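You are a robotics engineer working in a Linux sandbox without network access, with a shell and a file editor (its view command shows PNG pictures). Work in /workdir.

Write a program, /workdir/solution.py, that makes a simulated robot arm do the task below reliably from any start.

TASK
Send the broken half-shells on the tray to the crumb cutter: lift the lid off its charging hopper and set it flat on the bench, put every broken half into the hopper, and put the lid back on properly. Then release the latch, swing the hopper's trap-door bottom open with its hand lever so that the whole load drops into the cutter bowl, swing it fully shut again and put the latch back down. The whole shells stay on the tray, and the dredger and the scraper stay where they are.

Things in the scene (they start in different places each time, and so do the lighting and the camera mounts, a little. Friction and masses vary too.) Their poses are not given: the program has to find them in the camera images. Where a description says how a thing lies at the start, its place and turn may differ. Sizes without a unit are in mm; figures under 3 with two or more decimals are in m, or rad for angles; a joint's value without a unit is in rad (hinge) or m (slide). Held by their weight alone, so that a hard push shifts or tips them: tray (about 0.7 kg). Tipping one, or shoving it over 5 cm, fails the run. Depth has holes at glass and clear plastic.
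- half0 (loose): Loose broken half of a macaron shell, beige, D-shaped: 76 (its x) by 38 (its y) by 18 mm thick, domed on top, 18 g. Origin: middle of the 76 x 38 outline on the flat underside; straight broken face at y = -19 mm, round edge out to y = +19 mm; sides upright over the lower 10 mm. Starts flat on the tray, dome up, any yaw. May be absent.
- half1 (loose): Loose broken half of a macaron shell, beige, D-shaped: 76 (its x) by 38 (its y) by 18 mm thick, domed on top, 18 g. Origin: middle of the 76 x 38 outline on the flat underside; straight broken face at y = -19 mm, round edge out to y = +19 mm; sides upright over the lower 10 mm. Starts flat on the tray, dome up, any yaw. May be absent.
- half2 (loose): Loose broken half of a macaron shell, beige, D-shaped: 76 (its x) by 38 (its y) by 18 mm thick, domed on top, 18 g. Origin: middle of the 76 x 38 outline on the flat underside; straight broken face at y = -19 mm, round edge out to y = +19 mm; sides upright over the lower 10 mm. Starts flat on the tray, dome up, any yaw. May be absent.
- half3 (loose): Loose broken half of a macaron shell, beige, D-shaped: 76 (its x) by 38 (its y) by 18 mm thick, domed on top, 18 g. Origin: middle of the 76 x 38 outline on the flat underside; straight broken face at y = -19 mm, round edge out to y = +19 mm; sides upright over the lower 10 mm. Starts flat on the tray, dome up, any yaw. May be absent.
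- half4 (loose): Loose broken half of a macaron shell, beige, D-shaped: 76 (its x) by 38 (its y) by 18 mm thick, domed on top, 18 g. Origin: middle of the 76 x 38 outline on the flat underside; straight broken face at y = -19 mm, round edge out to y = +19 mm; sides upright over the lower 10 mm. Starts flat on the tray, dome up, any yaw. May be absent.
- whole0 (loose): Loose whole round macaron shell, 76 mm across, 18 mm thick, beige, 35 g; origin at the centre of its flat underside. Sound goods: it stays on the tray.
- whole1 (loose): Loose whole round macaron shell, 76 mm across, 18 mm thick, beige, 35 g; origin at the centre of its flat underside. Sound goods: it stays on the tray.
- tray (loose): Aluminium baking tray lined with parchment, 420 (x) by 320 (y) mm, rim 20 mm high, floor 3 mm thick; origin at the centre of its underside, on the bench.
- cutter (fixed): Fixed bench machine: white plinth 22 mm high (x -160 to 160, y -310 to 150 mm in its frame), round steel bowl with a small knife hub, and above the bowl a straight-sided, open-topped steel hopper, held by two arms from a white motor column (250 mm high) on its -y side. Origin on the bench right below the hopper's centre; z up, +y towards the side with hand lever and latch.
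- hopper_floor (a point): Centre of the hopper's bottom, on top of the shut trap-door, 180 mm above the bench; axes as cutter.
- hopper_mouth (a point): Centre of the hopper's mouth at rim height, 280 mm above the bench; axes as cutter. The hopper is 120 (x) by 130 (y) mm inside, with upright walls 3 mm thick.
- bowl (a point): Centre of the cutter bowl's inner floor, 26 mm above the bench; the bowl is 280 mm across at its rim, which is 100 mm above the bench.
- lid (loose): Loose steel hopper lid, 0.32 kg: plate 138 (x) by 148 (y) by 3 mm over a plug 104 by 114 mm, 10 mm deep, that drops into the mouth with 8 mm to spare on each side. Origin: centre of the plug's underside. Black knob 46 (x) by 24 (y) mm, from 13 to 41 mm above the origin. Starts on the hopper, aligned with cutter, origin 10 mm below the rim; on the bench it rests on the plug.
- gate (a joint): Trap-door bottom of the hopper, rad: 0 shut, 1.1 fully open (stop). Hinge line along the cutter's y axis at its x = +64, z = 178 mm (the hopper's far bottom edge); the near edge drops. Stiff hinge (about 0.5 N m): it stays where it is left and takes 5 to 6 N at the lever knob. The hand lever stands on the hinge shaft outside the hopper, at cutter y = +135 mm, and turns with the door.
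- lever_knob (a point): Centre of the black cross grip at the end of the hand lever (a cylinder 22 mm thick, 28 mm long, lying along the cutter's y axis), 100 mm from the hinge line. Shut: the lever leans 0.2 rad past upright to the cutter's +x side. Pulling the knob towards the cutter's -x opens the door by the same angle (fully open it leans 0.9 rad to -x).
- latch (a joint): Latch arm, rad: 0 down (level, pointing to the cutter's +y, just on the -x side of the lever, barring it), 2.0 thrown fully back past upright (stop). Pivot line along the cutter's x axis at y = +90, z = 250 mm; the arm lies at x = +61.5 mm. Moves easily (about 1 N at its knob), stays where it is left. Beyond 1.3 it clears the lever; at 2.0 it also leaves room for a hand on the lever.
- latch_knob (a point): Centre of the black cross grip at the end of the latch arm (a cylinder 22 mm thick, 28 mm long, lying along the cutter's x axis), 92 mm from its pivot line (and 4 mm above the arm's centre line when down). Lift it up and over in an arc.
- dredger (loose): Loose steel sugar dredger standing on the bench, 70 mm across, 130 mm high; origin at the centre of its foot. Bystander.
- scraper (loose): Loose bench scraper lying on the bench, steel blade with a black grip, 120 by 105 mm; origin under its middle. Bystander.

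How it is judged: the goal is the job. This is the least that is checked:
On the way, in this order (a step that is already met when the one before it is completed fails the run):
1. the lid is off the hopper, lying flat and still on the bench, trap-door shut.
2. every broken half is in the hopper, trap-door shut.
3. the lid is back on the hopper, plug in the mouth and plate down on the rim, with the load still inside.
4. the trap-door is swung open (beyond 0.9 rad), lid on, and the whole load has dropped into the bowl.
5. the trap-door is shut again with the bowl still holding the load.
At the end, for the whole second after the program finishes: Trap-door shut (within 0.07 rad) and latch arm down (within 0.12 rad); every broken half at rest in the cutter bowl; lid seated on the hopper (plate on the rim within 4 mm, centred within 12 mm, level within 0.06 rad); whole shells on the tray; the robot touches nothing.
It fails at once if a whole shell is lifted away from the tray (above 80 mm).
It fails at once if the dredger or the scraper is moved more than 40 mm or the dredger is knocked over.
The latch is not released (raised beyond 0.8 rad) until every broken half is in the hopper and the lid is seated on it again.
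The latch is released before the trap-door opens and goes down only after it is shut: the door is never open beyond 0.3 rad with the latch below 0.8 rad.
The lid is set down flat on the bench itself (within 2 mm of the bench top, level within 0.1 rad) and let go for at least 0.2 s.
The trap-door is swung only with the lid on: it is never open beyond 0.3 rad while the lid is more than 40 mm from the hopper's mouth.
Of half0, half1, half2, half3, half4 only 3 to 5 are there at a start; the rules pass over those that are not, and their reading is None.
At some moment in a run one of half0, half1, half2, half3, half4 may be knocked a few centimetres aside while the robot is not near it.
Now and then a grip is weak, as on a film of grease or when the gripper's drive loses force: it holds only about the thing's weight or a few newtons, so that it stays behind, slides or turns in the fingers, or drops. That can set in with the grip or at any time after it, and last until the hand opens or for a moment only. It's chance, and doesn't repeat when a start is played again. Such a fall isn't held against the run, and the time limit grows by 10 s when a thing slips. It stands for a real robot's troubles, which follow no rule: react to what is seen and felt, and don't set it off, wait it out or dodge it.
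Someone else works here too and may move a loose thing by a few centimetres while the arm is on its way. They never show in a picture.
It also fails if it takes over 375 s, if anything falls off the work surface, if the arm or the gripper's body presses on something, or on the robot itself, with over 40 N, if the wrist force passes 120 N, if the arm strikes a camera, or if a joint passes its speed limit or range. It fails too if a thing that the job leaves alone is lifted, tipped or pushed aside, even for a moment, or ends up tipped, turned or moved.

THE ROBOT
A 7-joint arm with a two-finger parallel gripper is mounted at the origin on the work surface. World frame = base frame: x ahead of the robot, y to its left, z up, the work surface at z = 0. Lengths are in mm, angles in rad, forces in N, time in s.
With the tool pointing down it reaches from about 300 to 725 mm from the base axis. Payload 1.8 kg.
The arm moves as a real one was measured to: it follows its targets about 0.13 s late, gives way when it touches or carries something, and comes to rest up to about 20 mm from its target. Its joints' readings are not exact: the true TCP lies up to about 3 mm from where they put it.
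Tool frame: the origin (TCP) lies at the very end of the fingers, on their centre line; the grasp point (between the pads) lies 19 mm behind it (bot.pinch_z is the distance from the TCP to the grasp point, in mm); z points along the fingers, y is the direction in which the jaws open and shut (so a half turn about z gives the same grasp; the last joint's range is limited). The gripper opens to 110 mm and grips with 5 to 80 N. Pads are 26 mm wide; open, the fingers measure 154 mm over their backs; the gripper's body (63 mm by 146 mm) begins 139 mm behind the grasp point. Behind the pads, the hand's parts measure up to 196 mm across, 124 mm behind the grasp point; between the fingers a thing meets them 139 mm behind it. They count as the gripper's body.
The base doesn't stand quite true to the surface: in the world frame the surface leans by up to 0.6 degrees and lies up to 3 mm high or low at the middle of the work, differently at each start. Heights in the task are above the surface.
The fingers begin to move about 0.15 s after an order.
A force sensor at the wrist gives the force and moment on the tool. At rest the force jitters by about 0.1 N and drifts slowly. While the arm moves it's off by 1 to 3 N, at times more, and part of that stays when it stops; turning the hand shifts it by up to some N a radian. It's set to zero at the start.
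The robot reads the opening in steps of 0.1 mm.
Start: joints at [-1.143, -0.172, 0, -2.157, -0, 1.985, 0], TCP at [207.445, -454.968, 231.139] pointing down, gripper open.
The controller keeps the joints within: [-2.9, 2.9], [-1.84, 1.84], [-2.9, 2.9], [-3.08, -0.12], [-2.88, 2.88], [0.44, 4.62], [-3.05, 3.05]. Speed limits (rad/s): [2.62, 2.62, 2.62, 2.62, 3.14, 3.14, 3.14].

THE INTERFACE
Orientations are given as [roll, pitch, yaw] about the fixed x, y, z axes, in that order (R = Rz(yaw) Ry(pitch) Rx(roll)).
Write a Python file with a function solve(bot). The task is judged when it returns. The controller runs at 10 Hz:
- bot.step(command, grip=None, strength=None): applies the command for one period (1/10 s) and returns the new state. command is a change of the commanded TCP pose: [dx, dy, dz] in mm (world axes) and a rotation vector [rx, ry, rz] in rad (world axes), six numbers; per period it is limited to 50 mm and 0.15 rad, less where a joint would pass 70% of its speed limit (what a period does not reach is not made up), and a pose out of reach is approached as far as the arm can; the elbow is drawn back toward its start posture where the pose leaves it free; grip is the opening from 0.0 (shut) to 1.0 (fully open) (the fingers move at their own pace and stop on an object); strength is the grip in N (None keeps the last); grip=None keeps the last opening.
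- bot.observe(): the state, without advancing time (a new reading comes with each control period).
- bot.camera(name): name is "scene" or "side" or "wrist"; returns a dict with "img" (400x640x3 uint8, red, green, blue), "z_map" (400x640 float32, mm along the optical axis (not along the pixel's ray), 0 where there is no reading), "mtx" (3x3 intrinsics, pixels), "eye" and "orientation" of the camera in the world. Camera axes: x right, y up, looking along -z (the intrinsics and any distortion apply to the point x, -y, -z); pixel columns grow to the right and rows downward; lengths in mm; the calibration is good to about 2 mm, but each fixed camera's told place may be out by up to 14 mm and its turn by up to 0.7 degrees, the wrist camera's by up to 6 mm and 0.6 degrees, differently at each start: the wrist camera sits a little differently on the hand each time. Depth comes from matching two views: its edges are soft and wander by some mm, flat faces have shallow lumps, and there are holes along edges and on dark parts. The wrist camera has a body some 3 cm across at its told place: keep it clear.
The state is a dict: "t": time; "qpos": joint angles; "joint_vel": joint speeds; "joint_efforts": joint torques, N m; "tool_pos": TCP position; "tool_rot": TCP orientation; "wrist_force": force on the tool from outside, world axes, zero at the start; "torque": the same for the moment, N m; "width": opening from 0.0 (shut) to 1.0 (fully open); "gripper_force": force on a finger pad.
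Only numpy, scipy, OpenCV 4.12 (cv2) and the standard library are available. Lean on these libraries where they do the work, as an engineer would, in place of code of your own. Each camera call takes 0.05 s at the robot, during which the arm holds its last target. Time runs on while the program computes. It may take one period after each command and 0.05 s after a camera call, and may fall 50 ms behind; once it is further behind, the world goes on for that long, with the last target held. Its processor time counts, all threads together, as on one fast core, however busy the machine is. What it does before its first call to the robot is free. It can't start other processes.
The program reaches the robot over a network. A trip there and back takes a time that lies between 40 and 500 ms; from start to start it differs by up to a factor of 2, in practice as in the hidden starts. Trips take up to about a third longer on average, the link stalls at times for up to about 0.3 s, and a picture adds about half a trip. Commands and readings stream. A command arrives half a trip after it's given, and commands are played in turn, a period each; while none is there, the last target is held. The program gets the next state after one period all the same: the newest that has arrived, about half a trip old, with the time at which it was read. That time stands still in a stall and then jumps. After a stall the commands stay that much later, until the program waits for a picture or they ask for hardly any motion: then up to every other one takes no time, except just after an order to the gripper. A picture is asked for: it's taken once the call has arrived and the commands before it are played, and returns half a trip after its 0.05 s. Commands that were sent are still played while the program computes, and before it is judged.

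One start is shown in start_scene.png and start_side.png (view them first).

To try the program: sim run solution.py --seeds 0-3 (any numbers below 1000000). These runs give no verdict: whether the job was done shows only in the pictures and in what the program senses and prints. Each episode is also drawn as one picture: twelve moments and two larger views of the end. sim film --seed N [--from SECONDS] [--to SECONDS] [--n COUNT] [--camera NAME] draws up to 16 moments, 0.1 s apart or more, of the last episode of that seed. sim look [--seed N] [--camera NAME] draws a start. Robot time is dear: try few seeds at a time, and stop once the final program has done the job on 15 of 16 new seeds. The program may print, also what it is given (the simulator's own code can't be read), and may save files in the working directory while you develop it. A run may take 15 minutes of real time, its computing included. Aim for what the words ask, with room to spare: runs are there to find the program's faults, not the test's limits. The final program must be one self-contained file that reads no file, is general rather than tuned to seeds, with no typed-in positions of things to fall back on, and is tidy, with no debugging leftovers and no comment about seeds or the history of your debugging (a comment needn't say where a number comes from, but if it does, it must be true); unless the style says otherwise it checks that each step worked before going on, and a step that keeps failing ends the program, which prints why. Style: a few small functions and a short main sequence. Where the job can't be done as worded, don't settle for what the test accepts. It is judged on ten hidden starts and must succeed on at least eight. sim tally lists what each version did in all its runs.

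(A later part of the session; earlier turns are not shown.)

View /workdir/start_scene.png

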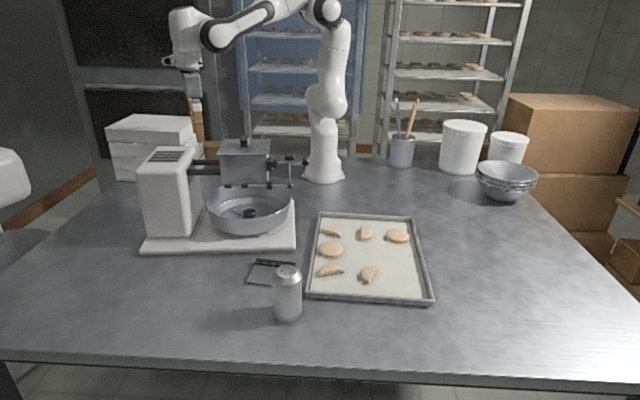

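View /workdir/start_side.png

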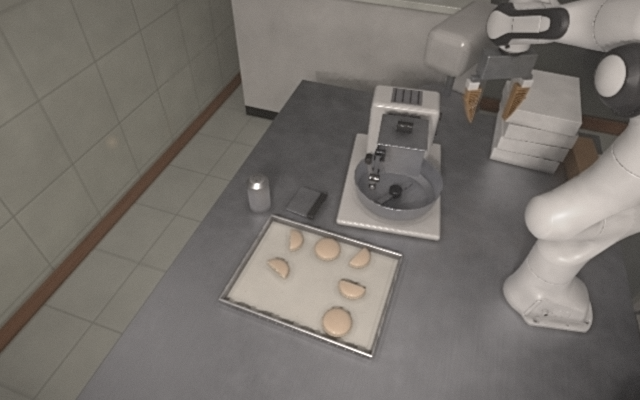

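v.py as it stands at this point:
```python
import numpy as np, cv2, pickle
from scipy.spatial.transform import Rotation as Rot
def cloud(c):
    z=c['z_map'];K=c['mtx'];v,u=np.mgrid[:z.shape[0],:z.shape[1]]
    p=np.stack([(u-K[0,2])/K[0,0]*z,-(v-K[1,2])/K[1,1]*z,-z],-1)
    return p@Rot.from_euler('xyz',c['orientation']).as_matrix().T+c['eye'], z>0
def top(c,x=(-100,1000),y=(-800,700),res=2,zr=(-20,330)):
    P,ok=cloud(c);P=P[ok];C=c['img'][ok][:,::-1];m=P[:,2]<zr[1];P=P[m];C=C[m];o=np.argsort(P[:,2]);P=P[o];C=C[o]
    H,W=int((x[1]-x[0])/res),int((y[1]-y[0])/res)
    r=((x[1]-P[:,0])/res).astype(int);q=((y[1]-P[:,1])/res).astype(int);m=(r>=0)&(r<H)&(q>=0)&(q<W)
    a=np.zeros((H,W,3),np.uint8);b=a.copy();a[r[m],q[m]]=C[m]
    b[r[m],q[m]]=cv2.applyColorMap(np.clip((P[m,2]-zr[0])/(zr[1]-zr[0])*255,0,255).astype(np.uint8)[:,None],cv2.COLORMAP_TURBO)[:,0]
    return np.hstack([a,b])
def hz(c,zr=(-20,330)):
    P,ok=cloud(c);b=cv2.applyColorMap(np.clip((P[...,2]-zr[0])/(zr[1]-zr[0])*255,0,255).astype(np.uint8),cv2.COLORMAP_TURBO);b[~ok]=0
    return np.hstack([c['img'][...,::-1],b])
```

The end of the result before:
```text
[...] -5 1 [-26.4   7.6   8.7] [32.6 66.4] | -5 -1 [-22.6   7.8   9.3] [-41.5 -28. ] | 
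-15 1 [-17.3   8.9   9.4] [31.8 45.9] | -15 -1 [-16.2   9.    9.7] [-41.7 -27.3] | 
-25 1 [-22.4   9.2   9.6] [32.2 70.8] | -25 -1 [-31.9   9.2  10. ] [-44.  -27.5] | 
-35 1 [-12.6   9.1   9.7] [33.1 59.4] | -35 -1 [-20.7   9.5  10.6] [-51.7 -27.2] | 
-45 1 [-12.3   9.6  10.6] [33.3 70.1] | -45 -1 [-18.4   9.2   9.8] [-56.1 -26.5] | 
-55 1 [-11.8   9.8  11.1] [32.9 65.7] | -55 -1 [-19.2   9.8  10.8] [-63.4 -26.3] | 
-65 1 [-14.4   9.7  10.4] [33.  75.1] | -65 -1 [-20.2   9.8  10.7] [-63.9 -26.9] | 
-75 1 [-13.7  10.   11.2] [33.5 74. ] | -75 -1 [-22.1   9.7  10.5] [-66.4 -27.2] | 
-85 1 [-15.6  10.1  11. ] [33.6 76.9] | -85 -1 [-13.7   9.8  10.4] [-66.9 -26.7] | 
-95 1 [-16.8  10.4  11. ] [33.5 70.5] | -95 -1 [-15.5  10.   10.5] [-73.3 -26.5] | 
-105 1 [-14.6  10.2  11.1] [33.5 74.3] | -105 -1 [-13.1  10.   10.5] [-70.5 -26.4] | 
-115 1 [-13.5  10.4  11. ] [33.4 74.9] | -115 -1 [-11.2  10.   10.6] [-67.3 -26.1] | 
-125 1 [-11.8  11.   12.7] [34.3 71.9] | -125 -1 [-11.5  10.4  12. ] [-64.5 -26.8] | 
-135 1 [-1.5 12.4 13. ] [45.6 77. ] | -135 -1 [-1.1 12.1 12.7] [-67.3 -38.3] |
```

```bash
cd /workdir; cat > a2.py <<'E'
from v import *
S,C=pickle.load(open('d/r_8840.pkl','rb'))
ims=[cv2.imread(f'pics/look_{i}.png')[...,::-1] for i in (1,2,3,4,9,11,12)]+[C[6]['img'],C[8]['img']]
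out=[]
for im in ims:
    f=cv2.GaussianBlur(im.astype('f'),(0,0),1)+3
    a=np.log(f[...,0]/f[...,1]);b=np.log(f[...,1]/f[...,2])
    col=lambda x:cv2.applyColorMap(np.clip((x+.1)/.4*255,0,255).astype('u1'),cv2.COLORMAP_TURBO)
    out.append(cv2.resize(np.hstack([im[...,::-1],col(a),col(b)]),None,fx=.55,fy=.55))
cv2.imwrite('a.png',np.vstack(out))
P,ok=cloud(C[7]);print(P[165:240:3,280,2].round(1));print(P[70,235:355:4,2].round(1))
E
python3 a2.py
```

View /workdir/a.png

```text
[ 8.1  8.6  9.6  9.2 14.9 21.4 23.1 23.8 24.3 25.3 25.1 24.6 24.7 25.9
 25.  25.9 26.3 25.7 27.  25.3 14.   8.7 10.4  7.6  6.8]
[ 9.5  9.4  9.7 17.  22.3 23.6 24.3 25.4 27.1 26.  24.5 27.3 26.5 26.2
 25.6 26.1 26.5 25.8 25.2 25.7 24.4 26.  24.3 22.7 22.8 20.7 12.3  7.3
  8.7  8.8]
```

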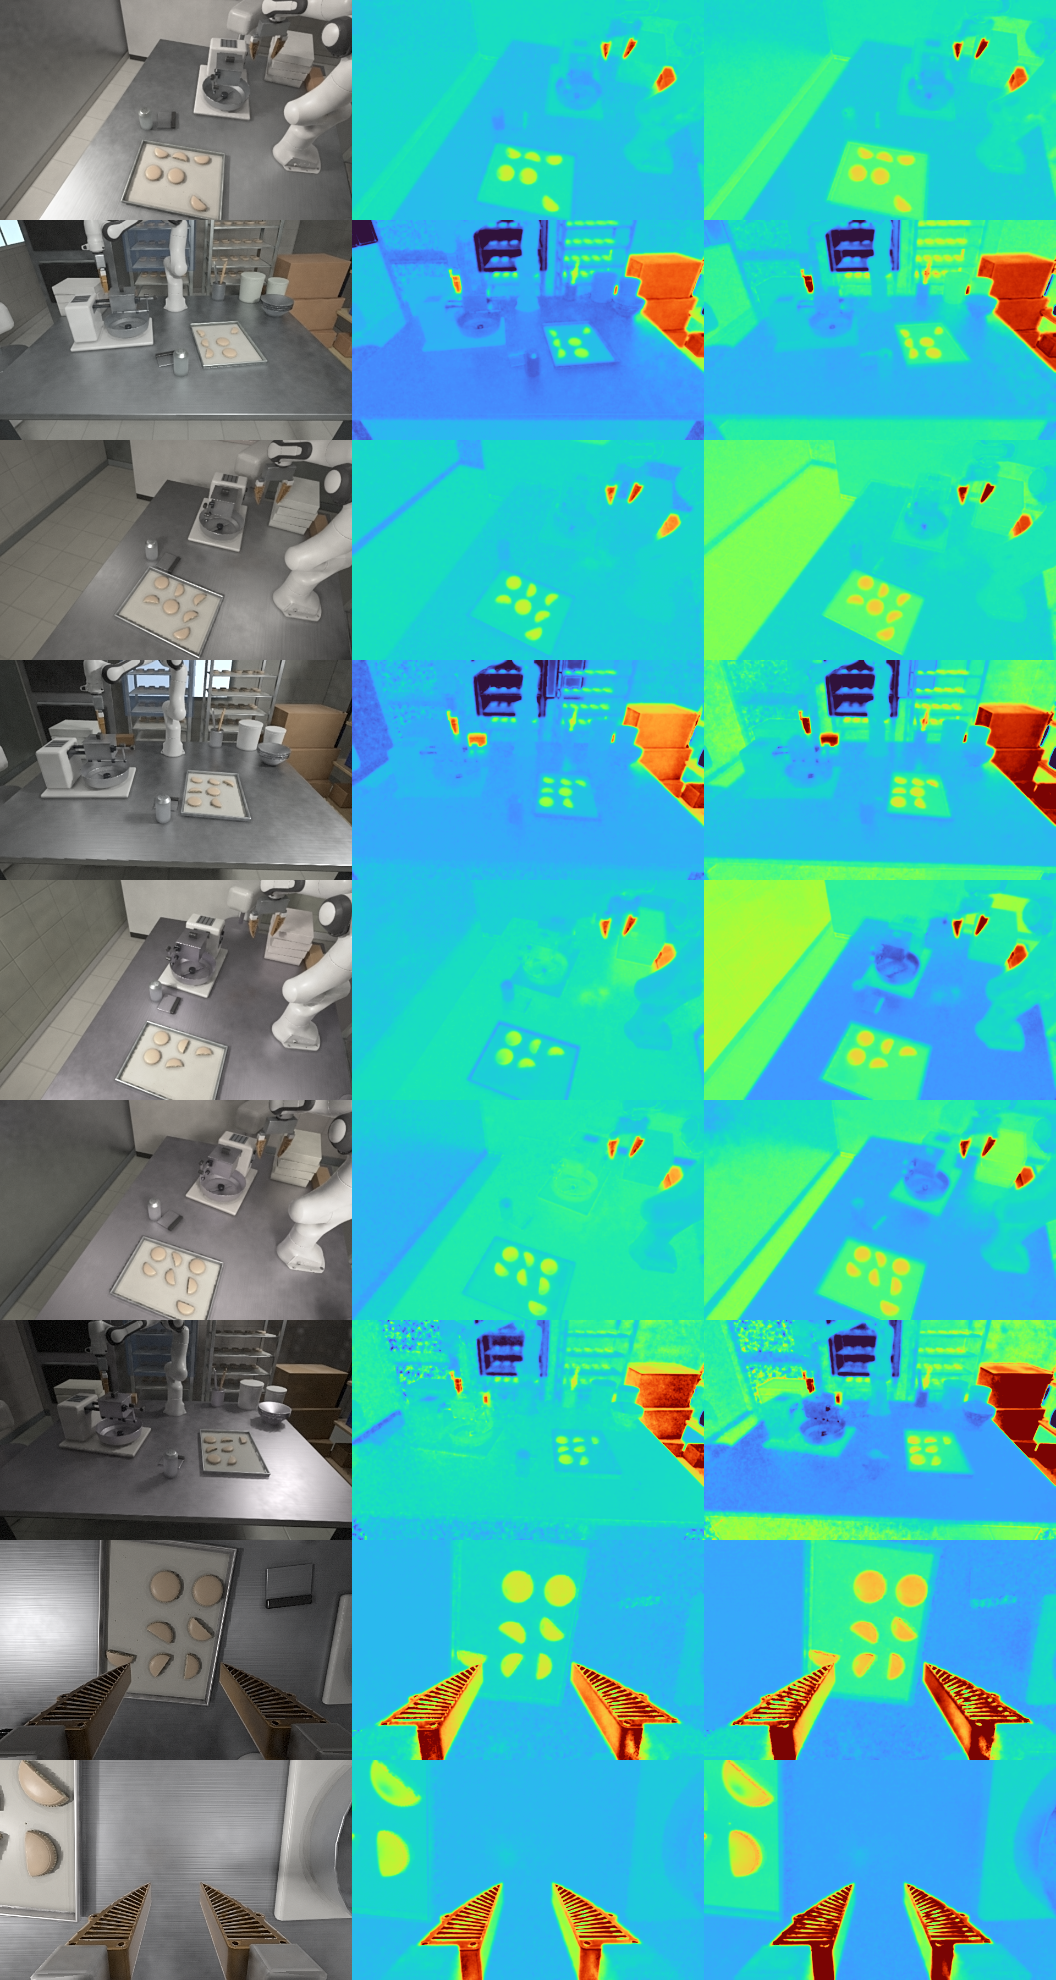

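```bash
cd /workdir; cat > solution.py <<'E'
"""Send the broken half-shells on the tray to the crumb cutter.  Units: mm, rad, N, s."""
from collections import deque, namedtuple

import cv2
import numpy as np
from scipy import ndimage
from scipy.spatial import cKDTree
from scipy.spatial.transform import Rotation

X, Y, Z = np.eye(3)
PERIOD = 0.1
DELAY = 6                 # periods until a command shows fully in the readings
TRIES = 5
MAX_OPENING = 110.0
PAD_HALF_WIDTH = 13.0
CAMERA_AHEAD, CAMERA_ABOVE = 85.0, 222.0     # wrist camera from the TCP, hand pointing down
TRAVEL_Z = 375.0          # fingertips clear everything on the bench
RIM_Z = 280.0
LID_TOP_Z = 283.0         # top of the seated lid's plate
LID_TOP = 13.0            # top of the plate above the plug's underside
LID_SIZE = np.array([138.0, 148.0])
HOPPER_HALF = np.array([60.0, 65.0])
BOWL_RADIUS = 140.0
SHELL_RADIUS = 38.0
KNOB_RADIUS = 11.0

# A hand lever in the cutter's frame: its knob lies at pivot + cos(angle) * u + sin(angle) * v.
Lever = namedtuple("Lever", "name pivot u v stop hand_yaw strength")
LATCH = Lever("latch", np.array([61.5, 90, 250]), np.array([0, 92, 4]), np.array([0, -4, 92]),
              2.0, np.pi / 2, 15)
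DOOR = Lever("trap-door", np.array([64, 135, 178]), 100 * np.array([np.sin(0.2), 0, np.cos(0.2)]),
             100 * np.array([-np.cos(0.2), 0, np.sin(0.2)]), 1.1, 0.0, 35)

Lid = namedtuple("Lid", "centre normal yaw")              # centre: middle of the plate's top
Shell = namedtuple("Shell", "centre top points whole")
Grasp = namedtuple("Grasp", "centre yaw width opening score")


class Failed(Exception):
    """A step that cannot be completed."""


# ---------------------------------------------------------------- geometry

def heading(yaw):
    return np.array([np.cos(yaw), np.sin(yaw), 0.0])


def fold(angle, about=0.0):
    """The angle, give or take half turns, that is nearest to `about`."""
    return about + (angle - about + np.pi / 2) % np.pi - np.pi / 2


def gap(a, b):
    """Horizontal distance."""
    return np.linalg.norm(np.asarray(a)[..., :2] - np.asarray(b)[..., :2], axis=-1)


def at_height(point, z):
    return np.array([point[0], point[1], z])


def hand_rotation(pose):
    """Orientation of a hand pose [x, y, z, tilt about x, tilt about y, yaw]."""
    return Rotation.from_rotvec([pose[3], pose[4], 0]) * Rotation.from_euler("xz", [np.pi, pose[5]])


def finger_thickness(height):
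    """Thickness of the wedge-shaped finger this far from its tip."""
    return 4.0 + 0.47 * height


def fit_plane(points, bands):
    """Point and upward normal of the dominant plane, refitted within ever narrower bands."""
    origin, normal = np.median(points, axis=0), Z
    for band in bands:
        near = points[np.abs((points - origin) @ normal) < band]
        if len(near) > 20:
            origin, normal = near.mean(axis=0), np.linalg.eigh(np.cov(near.T))[1][:, 0]
    return origin, normal * np.sign(normal[2])


def fit_rectangle(xy):
    """Centre, (short, long) sides and direction of the short side of the tightest rectangle."""
    centre, size, angle = cv2.minAreaRect(xy.astype(np.float32))
    return np.array(centre), np.sort(size), np.radians(angle) + (np.pi / 2) * (size[0] > size[1])


def blobs(mask, least):
    """Connected parts of a mask that have at least so many pixels, largest first."""
    count, labels, stats, _ = cv2.connectedComponentsWithStats(mask.astype(np.uint8), connectivity=4)
    sizes = stats[:, cv2.CC_STAT_AREA]
    return [labels == i for i in sorted(range(1, count), key=lambda i: -sizes[i]) if sizes[i] >= least]


class Cutter:
    """The cutter's frame, taken from the lid as it sits on the hopper at the start."""

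    def __init__(self, lid):
        self.yaw = lid.yaw
        self.rot = Rotation.align_vectors([lid.normal], [Z])[0] * Rotation.from_euler("z", lid.yaw)
        self.origin = lid.centre - LID_TOP_Z * lid.normal
        self.lid_seat = lid

    def world(self, local):
        return self.origin + self.rot.apply(local)

    def local(self, world):
        return self.rot.inv().apply(world - self.origin)


# ---------------------------------------------------------------- robot

class View:
    """One picture as world points, with height above the bench and colour relative to the bench."""

    def __init__(self, picture, eye, rot, hand=None):
        depth, k = cv2.medianBlur(picture["z_map"], 3), picture["mtx"]
        row, col = np.indices(depth.shape)
        rays = np.dstack([(col - k[0, 2]) / k[0, 0], (k[1, 2] - row) / k[1, 1], -np.ones_like(depth)])
        self.points = (rays * depth[..., None]) @ rot.as_matrix().T + eye
        self.pixel_size = depth / k[0, 0]
        self.ok = depth > 0
        if hand is not None:
            tcp, along = hand
            fingers = self.ok & ((self.points - tcp) @ along < 2)
            self.ok &= cv2.dilate(fingers.astype(np.uint8), np.ones((11, 11))) == 0
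        low = self.points[::4, ::4][(self.ok & (np.abs(self.points[..., 2]) < 45))[::4, ::4]]
        origin, normal = fit_plane(low, (20, 10, 5, 3)) if len(low) > 500 else (np.zeros(3), Z)
        self.height = (self.points - origin) @ normal
        rgb = np.log(cv2.GaussianBlur(picture["img"].astype(np.float32), (0, 0), 1) + 3)
        tint = rgb[..., :2] - rgb[..., 1:]
        bench = self.ok & (np.abs(self.height) < 5)
        if bench.any():
            tint -= np.median(tint[bench][::7], axis=0)
        self.red, self.yellow = tint[..., 0], tint[..., 1]
        self.beige = self.ok & (self.red > 0.05) & (self.red + self.yellow > 0.1)


class Robot:
    """Smooth moves of a hand pose [x, y, z, tilt x, tilt y, yaw], gripping and looking."""

    def __init__(self, bot):
        self.bot = bot
        self.state = bot.observe()
        self.pose = np.r_[self.state["tool_pos"], 0, 0, self.state["tool_rot"][2]]
        self.recent = deque([self.pose], maxlen=DELAY)
        self.trims = deque([np.zeros(6)], maxlen=DELAY)
        self.fresh = True
        self.opening, self.strength = MAX_OPENING, 30
        self.camera_turn, self.camera_shift = Rotation.identity(), np.zeros(3)    # tool frame

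    @property
    def tcp(self):
        return self.state["tool_pos"]

    @property
    def rot(self):
        return Rotation.from_euler("xyz", self.state["tool_rot"])

    @property
    def width(self):
        return self.state["width"] * MAX_OPENING

    @property
    def force(self):
        return self.state["wrist_force"]

    def log(self, text):
        print(f"{self.state['t']:6.1f} s  {text}")

    def error(self):
        return np.r_[self.pose[:3] - self.tcp, (hand_rotation(self.pose) * self.rot.inv()).as_rotvec()]

    def tick(self, pose, trim=True):
        """One period towards `pose`.  In slow moves, the axes that stand still have the arm's
        resting error trimmed away, allowing for the trims that are still on their way."""
        self.recent.append(pose)
        travel = np.ptp(self.recent, axis=0) * [1, 1, 1, 300, 300, 300]
        fix = np.zeros(6)
        if trim and self.fresh and travel.max() < 40:
            fix = 0.5 * (travel < 1) * (self.error() - np.sum(self.trims, axis=0))
            fix = np.clip(fix, [-4] * 3 + [-0.02] * 3, [4] * 3 + [0.02] * 3)
        self.trims.append(fix)
        turn = (hand_rotation(pose) * hand_rotation(self.pose).inv()).as_rotvec()
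        state = self.bot.step(np.r_[pose[:3] - self.pose[:3], turn] + fix,
                              grip=self.opening / MAX_OPENING, strength=self.strength)
        self.fresh, self.state, self.pose = state["t"] > self.state["t"], state, pose

    def follow(self, poses, until=None, trim=True):
        """Play the poses; True if `until` cut them short."""
        for pose in poses:
            self.tick(pose, trim)
            if until and until():
                return True
        return False

    def wait(self, periods=DELAY, until=None, trim=True):
        return self.follow([self.pose] * periods, until, trim)

    def move(self, *points, yaw=None, tilt=None, speed=300, until=None, trim=True):
        """Go through the points with rounded corners, turning the hand on the way."""
        path = np.array([self.pose[:3], *points])
        turn = np.r_[self.pose[3:5] if tilt is None else tilt, self.pose[5] if yaw is None else yaw]
        along = np.r_[0, np.cumsum(np.linalg.norm(np.diff(path, axis=0), axis=1) + 1e-6)]
        seconds = max(along[-1] / speed, np.linalg.norm(turn - self.pose[3:]) / 1.2)
        share = np.linspace(0, 1, int(seconds / PERIOD) + 2)
        ease = np.hanning(9 if speed > 100 else 5)[1:-1]
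        poses = np.c_[np.transpose([np.interp(share * along[-1], along, axis) for axis in path.T]),
                      self.pose[3:] + np.outer(share, turn - self.pose[3:])]
        poses = np.pad(poses, ((len(ease) // 2,) * 2, (0, 0)), mode="edge")
        poses = ndimage.convolve1d(poses, ease / ease.sum(), axis=0, mode="nearest")
        return self.follow(poses[1:], until, trim)

    def settle(self, tolerance=1.5, until=None):
        """Wait until the hand rests on its pose."""
        def there():
            error = self.error()
            return (np.linalg.norm(error[:3]) < tolerance and np.linalg.norm(error[3:]) < tolerance / 100
                    and np.abs(self.state["joint_vel"]).max() < 0.02) or (until and until())
        self.wait(3)
        self.wait(30, there)

    def rise(self, z, speed=200, until=None):
        return self.pose[2] < z and self.move(at_height(self.pose, z), speed=speed, until=until)

    def travel(self, point, yaw, tilt=(0, 0)):
        """Go to a point by way of the travel height."""
        z = max(TRAVEL_Z, point[2])
        if gap(self.pose, point) < 70 and min(self.pose[2], point[2]) > self.floor_limit(point):
            self.move(point, yaw=yaw, tilt=tilt)
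        else:
            self.move(at_height(self.pose, max(z, self.pose[2])), at_height(point, z), point, yaw=yaw, tilt=tilt)

    def lower(self, z, speed, limit):
        """Go straight down until something pushes back, then ease off; True on contact."""
        rest = self.force[2]

        def touching():
            return self.force[2] - rest > limit
        touched = self.move(at_height(self.pose, z), speed=speed, until=touching) or self.wait(4, touching)
        if touched:
            self.follow([np.r_[self.pose[:2], self.tcp[2], self.pose[3:]]] * 2, trim=False)
        return touched

    def grip(self, opening, strength=None):
        """Move the fingers and wait for them to stop."""
        self.opening, self.strength = min(opening, MAX_OPENING), strength or self.strength
        self.wait(DELAY - 1, trim=False)
        for _ in range(15):
            before = self.width
            self.wait(1, trim=False)
            if self.fresh and abs(self.width - before) < 0.3:
                break

    def empty(self):
        return self.width < 10

    def picture(self):
        """A wrist picture and the hand's orientation when it was taken."""
        picture = self.bot.camera("wrist")
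        self.state = self.bot.observe()
        return picture, self.tcp, self.rot

    def view(self, picture, tcp, rot):
        """The view in a wrist picture, corrected for the camera's mounting error."""
        turn = rot * self.camera_turn * rot.inv() * Rotation.from_euler("xyz", picture["orientation"])
        return View(picture, picture["eye"] + rot.apply(self.camera_shift), turn, (tcp, rot.apply(Z)))

    def look(self):
        self.wait(2)
        self.wait(12, lambda: np.abs(self.state["joint_vel"]).max() < 0.04)
        return self.view(*self.picture())

    def aim(self, point, yaw, z=TRAVEL_Z):
        """Put the point in the upper middle of the wrist picture, clear of the fingers."""
        ahead = CAMERA_AHEAD - 0.11 * (CAMERA_ABOVE + z - point[2])
        place = at_height(point - ahead * heading(yaw), z)
        place[:2] *= np.clip(np.hypot(*place[:2]), 310, 660) / np.hypot(*place[:2])
        self.opening = MAX_OPENING
        self.rise(z - 25, speed=300)
        self.move(place, yaw=yaw, tilt=(0, 0))

    def look_at(self, point, yaw, z=TRAVEL_Z):
        self.aim(point, yaw, z)
        return self.look()


# ---------------------------------------------------------------- perception

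def rough_layout(bot):
    """Rough places of the lid and of the shells, from the two fixed cameras."""
    lid, shells = [], []
    for name in ("scene", "side"):
        picture = bot.camera(name)
        view = View(picture, picture["eye"], Rotation.from_euler("xyz", picture["orientation"]))
        reach = np.hypot(view.points[..., 0], view.points[..., 1])
        near = view.ok & (reach > 250) & (reach < 800) & (view.points[..., 0] > 150)
        lid.append(view.points[near & (np.abs(view.height - LID_TOP_Z - 5) < 18)])
        shells.append(view.points[near & view.beige & (np.abs(view.height - 18) < 12)])
    lid, shells = np.vstack(lid), np.vstack(shells)
    if len(lid) < 100 or len(shells) < 100:
        raise Failed("the fixed cameras do not show the hopper and the shells")
    tree = cKDTree(lid[:, :2])
    densest = lid[::10][tree.query_ball_point(lid[::10, :2], 90, return_length=True).argmax()]
    lid = lid[gap(lid, densest) < 130]
    shells = shells[gap(shells, np.median(shells, axis=0)) < 400]
    return (at_height(np.percentile(lid, [5, 95], axis=0).mean(axis=0), LID_TOP_Z),
            at_height(np.percentile(shells, [2, 98], axis=0).mean(axis=0), 0))


def find_lid(view):
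    """The lid, as a flat patch of its plate's size with the knob's gap in the middle, or None."""
    smooth = cv2.blur(view.points.astype(np.float32), (5, 5))
    normals = np.cross(*np.gradient(smooth, axis=(0, 1)))
    facing_up = np.abs(normals[..., 2]) > 0.65 * np.linalg.norm(normals, axis=2)
    for patch in blobs(view.ok & facing_up & (view.height > 7), 2000):
        if not 0.4 < np.sum(view.pixel_size[patch] ** 2) / LID_SIZE.prod() < 4:
            continue
        origin, normal = fit_plane(view.points[patch][::5], (60, 25, 12, 6, 3, 3))
        flat = view.ok & (view.height > 5) & (np.abs((view.points - origin) @ normal) < 3.5)
        flat &= cv2.dilate(patch.astype(np.uint8), np.ones((9, 9))) > 0
        level = Rotation.align_vectors([normal], [Z])[0]
        for plate in blobs(cv2.morphologyEx(flat.astype(np.uint8), cv2.MORPH_OPEN, np.ones((5, 5))), 2000)[:1]:
            xy = level.inv().apply(view.points[plate] - origin)[:, :2]
            centre, size, yaw = fit_rectangle(xy)
            if np.abs(size - LID_SIZE - 2).max() < 9 and np.sum(gap(xy, centre) < 8) < 5:
                return Lid(origin + level.apply([*centre, 0]), normal, fold(yaw))
    return None


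def find_shells(view):
    """Every shell that lies below the hopper.  Touching ones are told apart by their thick middles."""
    cell = 2.0
    points = view.points[view.beige & (view.height > 10) & (view.height < 120)]
    points = points[np.hypot(points[:, 0], points[:, 1]) < 950]
    if len(points) < 50:
        return []
    corner = points[:, :2].min(axis=0) - 10 * cell
    index = ((points[:, :2] - corner) / cell).astype(int)
    grid = np.zeros(index.max(axis=0) + 10, np.uint8)
    grid[tuple(index.T)] = 1
    grid = cv2.morphologyEx(cv2.morphologyEx(grid, cv2.MORPH_CLOSE, np.ones((3, 3))), cv2.MORPH_OPEN, np.ones((3, 3)))
    outlines = cv2.findContours(grid, cv2.RETR_EXTERNAL, cv2.CHAIN_APPROX_SIMPLE)[0]
    cv2.drawContours(grid, outlines, -1, 1, cv2.FILLED)
    shells = []

    def add(mask, whole):
        own = points[mask[tuple(index.T)]]
        if len(own) > 30:
            top = np.percentile(own[:, 2], 85)
            shells.append(Shell(np.r_[fit_rectangle(own[:, :2])[0], top], top, own, whole))

    def thickness(mask):
        return cell * cv2.distanceTransform(mask.astype(np.uint8), cv2.DIST_L2, 5)

    for core in blobs(thickness(grid) > 0.76 * SHELL_RADIUS, 5):
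        middle = np.argwhere(core).mean(axis=0).round().astype(int)
        disc = cv2.circle(np.zeros_like(grid), (int(middle[1]), int(middle[0])), int(SHELL_RADIUS / cell) + 2, 1, -1)
        add((disc & grid) > 0, True)
        grid[disc > 0] = 0
    for part in blobs(cv2.morphologyEx(grid, cv2.MORPH_OPEN, np.ones((5, 5))), 150):
        part = (cv2.dilate(part.astype(np.uint8), np.ones((5, 5))) & grid) > 0
        cores = blobs(thickness(part) > 14, 5) if part.sum() * cell ** 2 > 3300 else [part]
        nearest = np.argmin([thickness(~core) for core in cores or [part]], axis=0)
        for i in range(max(len(cores), 1)):
            add(part & (nearest == i), False)
    return shells


def find_halves(view):
    return [shell for shell in find_shells(view) if not shell.whole]


def lever_angle(view, cutter, lever):
    """The angle at which the lever's knob, a short cylinder, best fits the depth picture."""
    points = cutter.local(view.points[view.ok & (view.height > 200)]) - lever.pivot
    radius = np.linalg.norm(lever.u)
    axis = np.cross(lever.u, lever.v) / radius ** 2
    points = points[np.abs(points @ axis) < 11]
    points -= np.outer(points @ axis, axis)
    points = points[np.abs(np.linalg.norm(points, axis=1) - radius) < 16]
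    angles = np.arange(-0.15, lever.stop + 0.15, 0.01)
    knobs = knob_place(lever, angles) - lever.pivot
    offsets = points[None] - knobs[:, None]
    misfit = np.linalg.norm(offsets, axis=2) - KNOB_RADIUS
    support = (np.exp(-misfit ** 2 / 6) * (offsets[..., 2] > 0)).sum(axis=1)
    if support.max() < 25:
        raise Failed(f"the {lever.name}'s knob is not to be seen")
    return angles[support.argmax()]


def knob_place(lever, angle):
    return lever.pivot + np.multiply.outer(np.cos(angle), lever.u) + np.multiply.outer(np.sin(angle), lever.v)


def free_spot(views, cutter):
    """A place for the lid: bare bench, seen to be clear all round, in easy reach, near the cutter."""
    cell, cells = 5.0, 400
    bare, taken = np.zeros((2, cells, cells), np.uint8)
    for view in views:
        index = np.clip(view.points[..., :2] / cell + cells / 2, 0, cells - 1).astype(int)
        bench = view.ok & (np.abs(view.height) < 5) & (cv2.blur(view.yellow, (7, 7)) < 0.045)
        things = cv2.erode((view.ok & ~bench & (view.height > -5)).astype(np.uint8), np.ones((3, 3))) > 0
        bare[tuple(index[bench].T)] = 1
        taken[tuple(index[things].T)] = 1
    bare = cv2.morphologyEx(bare, cv2.MORPH_CLOSE, np.ones((3, 3))) & (1 - taken)
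    room = cell * cv2.distanceTransform(bare, cv2.DIST_L2, 5)
    places = (np.dstack(np.indices(bare.shape)) - cells / 2 + 0.5) * cell
    reach = gap(places, [0, 0])
    merit = np.minimum(room, 140) - 0.1 * gap(places, cutter.origin)
    merit[(reach < 300) | (reach > 680) | (room < 108)] = -np.inf
    if merit.max() == -np.inf:
        return None
    return at_height(places[np.unravel_index(merit.argmax(), merit.shape)], 0)


def plan_grasp(view, half):
    """The grip, across the half or failing that along it, that leaves the fingers most room."""
    own = half.points[::3, :2] - half.centre[:2]
    nearby = view.points[view.ok & (gap(view.points, half.centre) < 95)]
    floor = np.percentile(nearby[:, 2], 25)
    others = nearby[nearby[:, 2] > floor + 9][::2]
    others = others[cKDTree(half.points[:, :2]).query(others[:, :2], distance_upper_bound=5)[0] > 4]
    reach = finger_thickness(others[:, 2] - floor)
    others = others[:, :2] - half.centre[:2]
    across = fit_rectangle(own)[2]
    turns = [(turn, 14 * abs(turn)) for turn in (0, -0.2, 0.2, -0.4, 0.4)] + [(np.pi / 2, 8)]
    grasps = []
    for turn, cost in turns:
        jaw, side = heading(across + turn)[:2], heading(across + turn + np.pi / 2)[:2]
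        for shift in (0, -5, 5, -10, 10, -15, 15):
            held = own[np.abs(own @ side - shift) < PAD_HALF_WIDTH] @ jaw
            if len(held) < 10 or np.ptp(held) < 0.85 * np.ptp(own @ jaw) - 20 * abs(fold(2 * turn)):
                continue
            low, high = np.percentile(held, [0.5, 99.5])
            lane = np.abs(others @ side - shift) < PAD_HALF_WIDTH + 4
            spot = others @ jaw
            room = np.array([np.min((low - spot - reach)[lane & (spot < 0)], initial=18),
                             np.min((spot - high - reach)[lane & (spot >= 0)], initial=18)])
            low, high = np.array([low, high]) + [-1, 1] * np.clip(room / 2, 3, 9)
            centre = half.centre[:2] + shift * side + jaw * (low + high) / 2
            grasps.append(Grasp(np.r_[centre, floor], across + turn + np.pi / 2, np.ptp(held), high - low,
                                min(room.min(), 14) - cost - 0.25 * abs(shift)))
    return max(grasps, key=lambda grasp: grasp.score)


# ---------------------------------------------------------------- the cutter and its lid

def locate_cutter(robot, guess):
    """See the lid with the hand turned both ways: the difference is the camera's mounting error."""
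    for _ in range(2):
        pictures = []
        for yaw in (-np.pi / 2, np.pi / 2):
            robot.aim(guess, yaw)
            robot.settle(8)
            pictures.append(robot.picture())
        lids = [find_lid(robot.view(*picture)) for picture in pictures]
        if all(lids):
            break
        guess = next((lid.centre for lid in lids if lid), guess)
    else:
        raise Failed("the lid is not to be seen on the hopper")
    to_tool = pictures[0][2].inv()
    normal = (lids[0].normal + lids[1].normal) / np.linalg.norm(lids[0].normal + lids[1].normal)
    robot.camera_turn = Rotation.align_vectors([to_tool.apply(normal)], [to_tool.apply(lids[0].normal)])[0]
    centres = [picture["eye"] + (rot * robot.camera_turn * rot.inv()).apply(lid.centre - picture["eye"])
               for (picture, _, rot), lid in zip(pictures, lids)]
    robot.camera_shift = to_tool.apply(centres[1] - centres[0]) / 2 * [1, 1, 0]
    cutter = Cutter(Lid(np.mean(centres, axis=0), normal, (lids[0].yaw + lids[1].yaw) / 2))
    robot.log(f"cutter at {cutter.origin.round()}, turned {cutter.yaw:.3f}; camera {robot.camera_shift.round(1)}")
    return cutter, [robot.view(*picture) for picture in pictures]


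def choose_lid_spot(robot, cutter, views, tray):
    for place, yaw in ((cutter.origin * 0.6, 0.0), (tray, 0.0), (tray, np.pi / 2), (None, None)):
        spot = free_spot(views, cutter)
        if spot is not None:
            return spot
        if place is not None:
            views = views + [robot.look_at(place, yaw)]
    raise Failed("there is no room on the bench for the lid")


def search_lid(robot, cutter, places):
    for turn in (0, np.pi / 2, -np.pi / 2):
        for place in places:
            lid = find_lid(robot.look_at(place, cutter.yaw + turn))
            if lid:
                return lid
    raise Failed("the lid is not to be seen knob up")


def take_lid(robot, lid):
    """Grip the knob with the fingertips just above the plate; True if it is held."""
    for _ in range(3):
        robot.move(at_height(lid.centre + 45 * lid.normal, robot.pose[2]), lid.centre + 45 * lid.normal,
                   yaw=lid.yaw, tilt=np.cross(Z, lid.normal)[:2])
        robot.settle(3)
        before, lid = lid, find_lid(robot.look()) or lid
        if gap(before.centre, lid.centre) < 6:
            break
    robot.opening = 54
    robot.move(lid.centre + 36 * lid.normal, yaw=lid.yaw, speed=60)
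    robot.settle()
    touched = robot.lower(lid.centre[2] - 14, 22, 2.5)
    miss = robot.tcp[2] - lid.centre[2]
    robot.log(f"plate miss {miss:.1f} {touched}")
    if miss < 12:
        robot.grip(0, 50)
        if abs(robot.width - 24) < 5:
            return True
    robot.grip(54)
    return False


def carry_lid(robot, cutter, goal):
    """Carry the held lid to `goal` (top of its plate) and set it down; True unless it was lost."""
    z = cutter.lid_seat.centre[2] + 45
    lost = (robot.move(robot.pose[:3] + 25 * Z, speed=70, until=robot.empty)
            or robot.move(at_height(robot.pose, z), at_height(goal, z), goal + 40 * Z, yaw=cutter.yaw,
                          tilt=np.cross(Z, cutter.lid_seat.normal)[:2], speed=250, until=robot.empty))
    if not lost:
        robot.settle(until=robot.empty)
    if robot.empty():
        robot.log("the lid slipped from the fingers")
        return False
    robot.lower(goal[2] - 18, 22, 5)
    robot.log(f"lid down {np.round(robot.tcp-goal,1)}")
    robot.grip(54)
    return True


def move_lid(robot, cutter, start, goal, is_done, what):
    """Bring the lid from about `start` to `goal`, until a look at it satisfies `is_done`."""
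    places = [start]
    for attempt in range(TRIES + 1):
        lid = search_lid(robot, cutter, places)
        if is_done(lid):
            robot.log(f"the lid is {what} {np.round(lid.centre-goal,1)} {np.round(lid.normal,3)}")
            return lid.centre
        if attempt < TRIES:
            places = [lid.centre]
            if take_lid(robot, lid):
                carried = carry_lid(robot, cutter, goal)
                places = [goal] if carried else [at_height(robot.tcp, 0), lid.centre, goal]
            robot.rise(robot.pose[2] + 45, speed=100)
    raise Failed(f"the lid could not be put {what}")


def lid_on_bench(cutter, lid):
    return abs(lid.centre[2] - LID_TOP) < 9 and lid.normal[2] > np.cos(0.04) and gap(lid.centre, cutter.origin) > 200


def lid_seated(cutter, lid):
    seat = cutter.lid_seat
    return (gap(lid.centre, seat.centre) < 9 and abs(lid.centre[2] - seat.centre[2]) < 2.5
            and lid.normal @ seat.normal > np.cos(0.03))


# ---------------------------------------------------------------- the halves

def nearest_half(view, place, within):
    halves = [half for half in find_halves(view) if gap(half.centre, place) < within]
    return min(halves, key=lambda half: gap(half.centre, place), default=None)


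def take_half(robot, cutter, half, grasp):
    """Plan the grip from close above, check that the half is still there, grip; True if it is held."""
    for _ in range(3):
        robot.opening = MAX_OPENING
        above = at_height(grasp.centre, half.top + 85)
        clear = at_height(robot.pose + 0.6 * (np.r_[above, 0, 0, 0] - robot.pose), robot.pose[2])
        robot.move(clear, above, yaw=fold(grasp.yaw, cutter.yaw + 0.2), tilt=(0, 0))
        view = robot.look()
        half = nearest_half(view, half.centre, 90)
        if half is None:
            return False
        grasp = plan_grasp(view, half)
        robot.log(f"grasp {grasp} top {half.top:.1f}")
        robot.opening = min(grasp.opening, MAX_OPENING)
        robot.move(at_height(grasp.centre, half.top + 18), yaw=fold(grasp.yaw, robot.pose[5]), speed=110)
        robot.settle()
        again = nearest_half(robot.view(*robot.picture()), half.centre, 30)
        if again and np.mean(cKDTree(half.points[:, :2]).query(again.points[::5, :2])[0] < 3) > 0.93:
            break
        robot.log("the half has moved")
        robot.rise(half.top + 85)
    else:
        return False
    touched = robot.lower(grasp.centre[2] - 14, 22, 2.5)
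    robot.log(f"floor miss {np.round(robot.tcp-grasp.centre,1)} {touched}")
    if robot.tcp[2] < half.top - 6:
        robot.grip(0, 20)
        robot.log(f"width {robot.width:.1f}")
        if not robot.empty() and robot.width < grasp.width + 8:
            return True
        robot.grip(grasp.opening)
    return False


def deliver_half(robot, cutter, lane):
    """Carry the held half into the hopper and let it go there; True unless it was lost on the way."""
    held = robot.width
    offset = np.clip(HOPPER_HALF[1] - held / 2 - 26, 0, 20)
    above = cutter.world([0, lane * offset, RIM_Z + 45])
    away = robot.pose[:3] - above
    outside = above + min(gap(away, [0, 0]), 300) * heading(np.arctan2(away[1], away[0]))
    lost = (robot.move(robot.pose[:3] + 35 * Z, speed=100, until=robot.empty)
            or robot.move(robot.pose[:3] + 130 * Z, outside, above, yaw=cutter.yaw, until=robot.empty)
            or robot.move(above - 25 * Z, speed=100, until=robot.empty))
    if not lost:
        robot.settle(3, until=robot.empty)
    if not robot.empty():
        robot.lower(above[2] - 68, 50, 4)
    if robot.empty():
        robot.log("the half slipped from the fingers")
        return False
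    robot.grip(robot.width + 9)
    robot.rise(RIM_Z + 40, speed=150)
    return True


def loose_halves(robot, cutter, places):
    """Halves outside the hopper, each with a grip, from the first of the places that shows any."""
    for place, yaw in places:
        view = robot.look_at(place, yaw)
        halves = [half for half in find_halves(view) if gap(half.centre, [0, 0]) < 800]
        if any(gap(half.centre, cutter.origin) < BOWL_RADIUS for half in halves):
            raise Failed("a half fell into the bowl, under the hopper, where the hand cannot get it")
        if halves:
            return sorted(((half, plan_grasp(view, half)) for half in halves), key=lambda pair: -pair[1].score)
    return []


def load_hopper(robot, cutter, tray):
    """Move halves to the hopper until none is left on the tray or wherever one was dropped."""
    places, delivered, failures = [(tray, cutter.yaw)], 0, 0
    while found := loose_halves(robot, cutter, places):
        robot.log(f"{len(found)} halves to fetch")
        for half, grasp in found:
            if not take_half(robot, cutter, half, grasp):
                robot.log("the half was not gripped")
            elif deliver_half(robot, cutter, (-1) ** delivered):
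                delivered += 1
                robot.log(f"half {delivered} is in the hopper")
                robot.rise(TRAVEL_Z - 25)
                continue
            else:
                places += [(at_height(robot.tcp, 0), cutter.yaw + turn) for turn in (0, np.pi / 2)]
            failures += 1
            if failures > TRIES + 2:
                raise Failed("the halves keep escaping the fingers")
            robot.rise(robot.pose[2] + 50, speed=100)
            break


# ---------------------------------------------------------------- latch and trap-door

def read_lever(robot, cutter, lever):
    view = robot.look_at(cutter.world([40, 120, 280]), cutter.yaw + lever.hand_yaw, TRAVEL_Z + 10)
    return lever_angle(view, cutter, lever)


def swing(robot, cutter, lever, start, end):
    """Pinch the knob by its end faces and lead it along its arc, pressing lightly on the stop."""
    def tcp(angle):
        return cutter.world(knob_place(lever, angle)) - 13 * Z
    robot.opening = 46
    robot.move(at_height(tcp(start), robot.pose[2]), tcp(start) + 38 * Z, yaw=cutter.yaw + lever.hand_yaw, speed=200)
    robot.settle()
    if robot.lower(tcp(start)[2], 45, 5):
        robot.log(f"the fingers met something above the {lever.name}'s knob")
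    else:
        robot.settle(2)
        robot.grip(0, lever.strength)
        robot.log(f"knob width {robot.width:.1f} force {np.round(robot.force,1)}")
        if abs(robot.width - 28) < 4:
            rest, way = robot.force, np.sign(end - start)

            def stuck():
                return robot.empty() or np.linalg.norm(robot.force - rest) > 25
            arc = np.linspace(start, end + 0.12 * way, 30)
            if not robot.move(*map(tcp, arc), speed=45, until=stuck, trim=False):
                robot.wait(until=stuck, trim=False)
            robot.log(f"end err {np.round(robot.tcp-tcp(end),1)} force {np.round(robot.force-rest,1)} w {robot.width:.1f}")
            robot.move(robot.tcp + 0.3 * (robot.pose[:3] - robot.tcp), speed=60, trim=False)
        robot.grip(44)
    robot.move(robot.pose[:3] + 40 * Z, speed=100, trim=False)


def set_lever(robot, cutter, lever, goal, tolerance):
    """Swing the lever until the camera shows it at its goal."""
    for attempt in range(TRIES + 1):
        angle = read_lever(robot, cutter, lever)
        robot.log(f"the {lever.name} stands at {angle:.2f} rad")
        if abs(angle - goal) < tolerance:
            return
        if attempt < TRIES:
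            swing(robot, cutter, lever, np.clip(angle, 0, lever.stop), goal)
    raise Failed(f"the {lever.name} does not go to {goal} rad")


def load_dropped(robot, cutter):
    """True if the bowl holds shells and none is left on the open door."""
    view = robot.look_at(cutter.world([-190, 0, 100]), cutter.yaw + np.pi / 2)
    points = cutter.local(view.points[view.beige & (view.height > 20)])
    points = points[gap(points, [0, 0]) < BOWL_RADIUS]
    robot.log(f"bowl {len(points)} high {np.sum(points[:, 2] > 95)} {np.percentile(points,[1,50,99],axis=0).round()}")
    return len(points) > 200 and np.sum(points[:, 2] > 110) < 60


def empty_hopper(robot, cutter):
    for _ in range(3):
        set_lever(robot, cutter, DOOR, DOOR.stop, 0.12)
        dropped = load_dropped(robot, cutter)
        set_lever(robot, cutter, DOOR, 0.0, 0.045)
        if dropped:
            return
    raise Failed("part of the load does not drop into the bowl")


# ---------------------------------------------------------------- the job

def solve(bot):
    robot = Robot(bot)
    try:
        robot.rise(TRAVEL_Z)
        hopper, tray = rough_layout(bot)
        cutter, views = locate_cutter(robot, hopper)
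        seat = cutter.lid_seat.centre
        spot = choose_lid_spot(robot, cutter, views, tray) + LID_TOP * Z
        robot.log(f"spot {spot}")
        spot = move_lid(robot, cutter, seat, spot, lambda lid: lid_on_bench(cutter, lid), "on the bench")
        load_hopper(robot, cutter, tray)
        move_lid(robot, cutter, spot, seat, lambda lid: lid_seated(cutter, lid), "on the hopper")
        set_lever(robot, cutter, LATCH, LATCH.stop, 0.15)
        empty_hopper(robot, cutter)
        set_lever(robot, cutter, LATCH, 0.0, 0.07)
        robot.log("done")
    except Failed as why:
        robot.log(f"stopped: {why}")
E
cat > t1.py <<'E'
import pickle,time,numpy as np
from solution import *
np.set_printoptions(suppress=True,precision=3,linewidth=150)
S,C=pickle.load(open('d/r_8840.pkl','rb'))
class B:
    def camera(s,n): return [c for c in C if c['name']==n][0]
    def observe(s): return C[0]['state']
t=time.time();print(rough_layout(B()),time.time()-t)
r=Robot(B());V=[]
for c in C[2:]:
    t=time.time();s=c['state'];v=r.view(c,s['tool_pos'],Rotation.from_euler('xyz',s['tool_rot']));V.append(v);t1=time.time()
    l=find_lid(v);t2=time.time();sh=find_shells(v);t3=time.time()
    print(l,[(x.centre.round(),x.whole) for x in sh],'%.2f %.2f %.2f'%(t1-t,t2-t1,t3-t2))
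    if l:
        cu=Cutter(l)
        try: print('  ',lever_angle(v,cu,DOOR),lever_angle(v,cu,LATCH))
        except Failed as e: print(e)
    for h in sh:
        if not h.whole and len(V) in (5,6): t=time.time();print('    ',plan_grasp(v,h),round(time.time()-t,3))
print(free_spot(V[1:3],cu))
E
OMP_NUM_THREADS=1 python3 t1.py
```

```text
(array([ 424.638, -327.909,  283.   ]), array([489.504, 301.261,   0.   ])) 0.12633371353149414
Lid(centre=array([ 422.234, -333.843,  284.397]), normal=array([-0.003, -0.013,  1.   ]), yaw=np.float64(0.04013149071678357)) [(array([580., 154.,  27.]), False)] 0.04 0.04 0.01
   -0.00999999999999987 -0.00999999999999987
Lid(centre=array([ 426.57 , -335.736,  284.31 ]), normal=array([ 0.002, -0.004,  1.   ]), yaw=np.float64(0.04329942902435202)) [] 0.04 0.03 0.00
   -0.029999999999999888 -0.01999999999999988
Lid(centre=array([ 422.395, -329.42 ,  284.435]), normal=array([-0.013, -0.008,  1.   ]), yaw=np.float64(0.024183957799549294)) [(array([590., 155.,  25.]), False)] 0.04 0.03 0.01
   -0.00999999999999987 -0.01999999999999988
Lid(centre=array([ 427.651, -333.31 ,  284.382]), normal=array([ 0.003, -0.007,  1.   ]), yaw=np.float64(0.012091312069204774)) [] 0.04 0.03 0.00
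   0.010000000000000148 -0.00999999999999987
None [(array([595., 290.,  25.]), True), (array([586., 182.,  23.]), True), (array([481., 302.,  25.]), False), (array([389., 317.,  25.]), False), (array([377., 218.,  23.]), False), (array([480., 205.,  23.]), False), (array([401., 421.,  28.]), False)] 0.05 0.04 0.01
     Grasp(centre=array([481.116, 302.441,   7.036]), yaw=np.float64(4.184134866042878), width=np.float64(42.21169070626105), opening=np.float64(58.86902454735436), score=14.0) 0.022
     Grasp(centre=array([389.073, 317.201,   7.481]), yaw=np.float64(2.6083360574563765), width=np.float64(41.74661254717999), opening=np.float64(59.422432953659914), score=14.0) 0.019
     Grasp(centre=array([376.92 , 217.233,   5.811]), yaw=np.float64(3.0940637502473667), width=np.float64(40.10886488346205), opening=np.float64(57.469910386748595), score=14.0) 0.021
     Grasp(centre=array([479.625, 204.907,   5.618]), yaw=np.float64(3.94509039212472), width=np.float64(39.71779882720554), opening=np.float64(57.70378882051239), score=14.0) 0.017
     Grasp(centre=array([401.41 , 421.365,   8.842]), yaw=np.float64(4.530997483271921), width=np.float64(37.620709030564356), opening=np.float64(54.20724933159335), score=14.0) 0.015
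None [(array([586., 179.,  24.]), True), (array([596., 287.,  26.]), True), (array([482., 298.,  26.]), False), (array([479., 201.,  24.]), False), (array([376., 224.,  25.]), False), (array([383., 299.,  26.]), False), (array([405., 432.,  29.]), False)] 0.04 0.02 0.01
     Grasp(centre=array([482.306, 297.91 ,   8.213]), yaw=np.float64(4.1221360098126425), width=np.float64(39.963194674154295), opening=np.float64(57.21512111387582), score=14.0) 0.019
     Grasp(centre=array([479.145, 200.907,   6.908]), yaw=np.float64(3.944103624361818), width=np.float64(39.67873130901943), opening=np.float64(56.537005035162665), score=14.0) 0.02
     Grasp(centre=array([375.073, 219.734,   7.7  ]), yaw=np.float64(3.030300749532036), width=np.float64(29.317655458179694), opening=np.float64(46.85201664687848), score=14.0) 0.016
     Grasp(centre=array([382.948, 300.628,   8.093]), yaw=np.float64(2.872235480933108), width=np.float64(24.422777404435426), opening=np.float64(42.21438420110918), score=14.0) 0.016
     Grasp(centre=array([406.166, 431.53 ,   9.965]), yaw=np.float64(4.456910605432843), width=np.float64(35.391300575729545), opening=np.float64(51.388893923542945), score=14.0) 0.018
None [(array([377., 219.,  28.]), False), (array([479., 204.,  28.]), False)] 0.04 0.04 0.00
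None [] 0.04 0.02 0.00
None [(array([310., 230.,  28.]), False), (array([475., 198.,  28.]), False)] 0.04 0.03 0.00
[ 117.5 -282.5    0. ]
```

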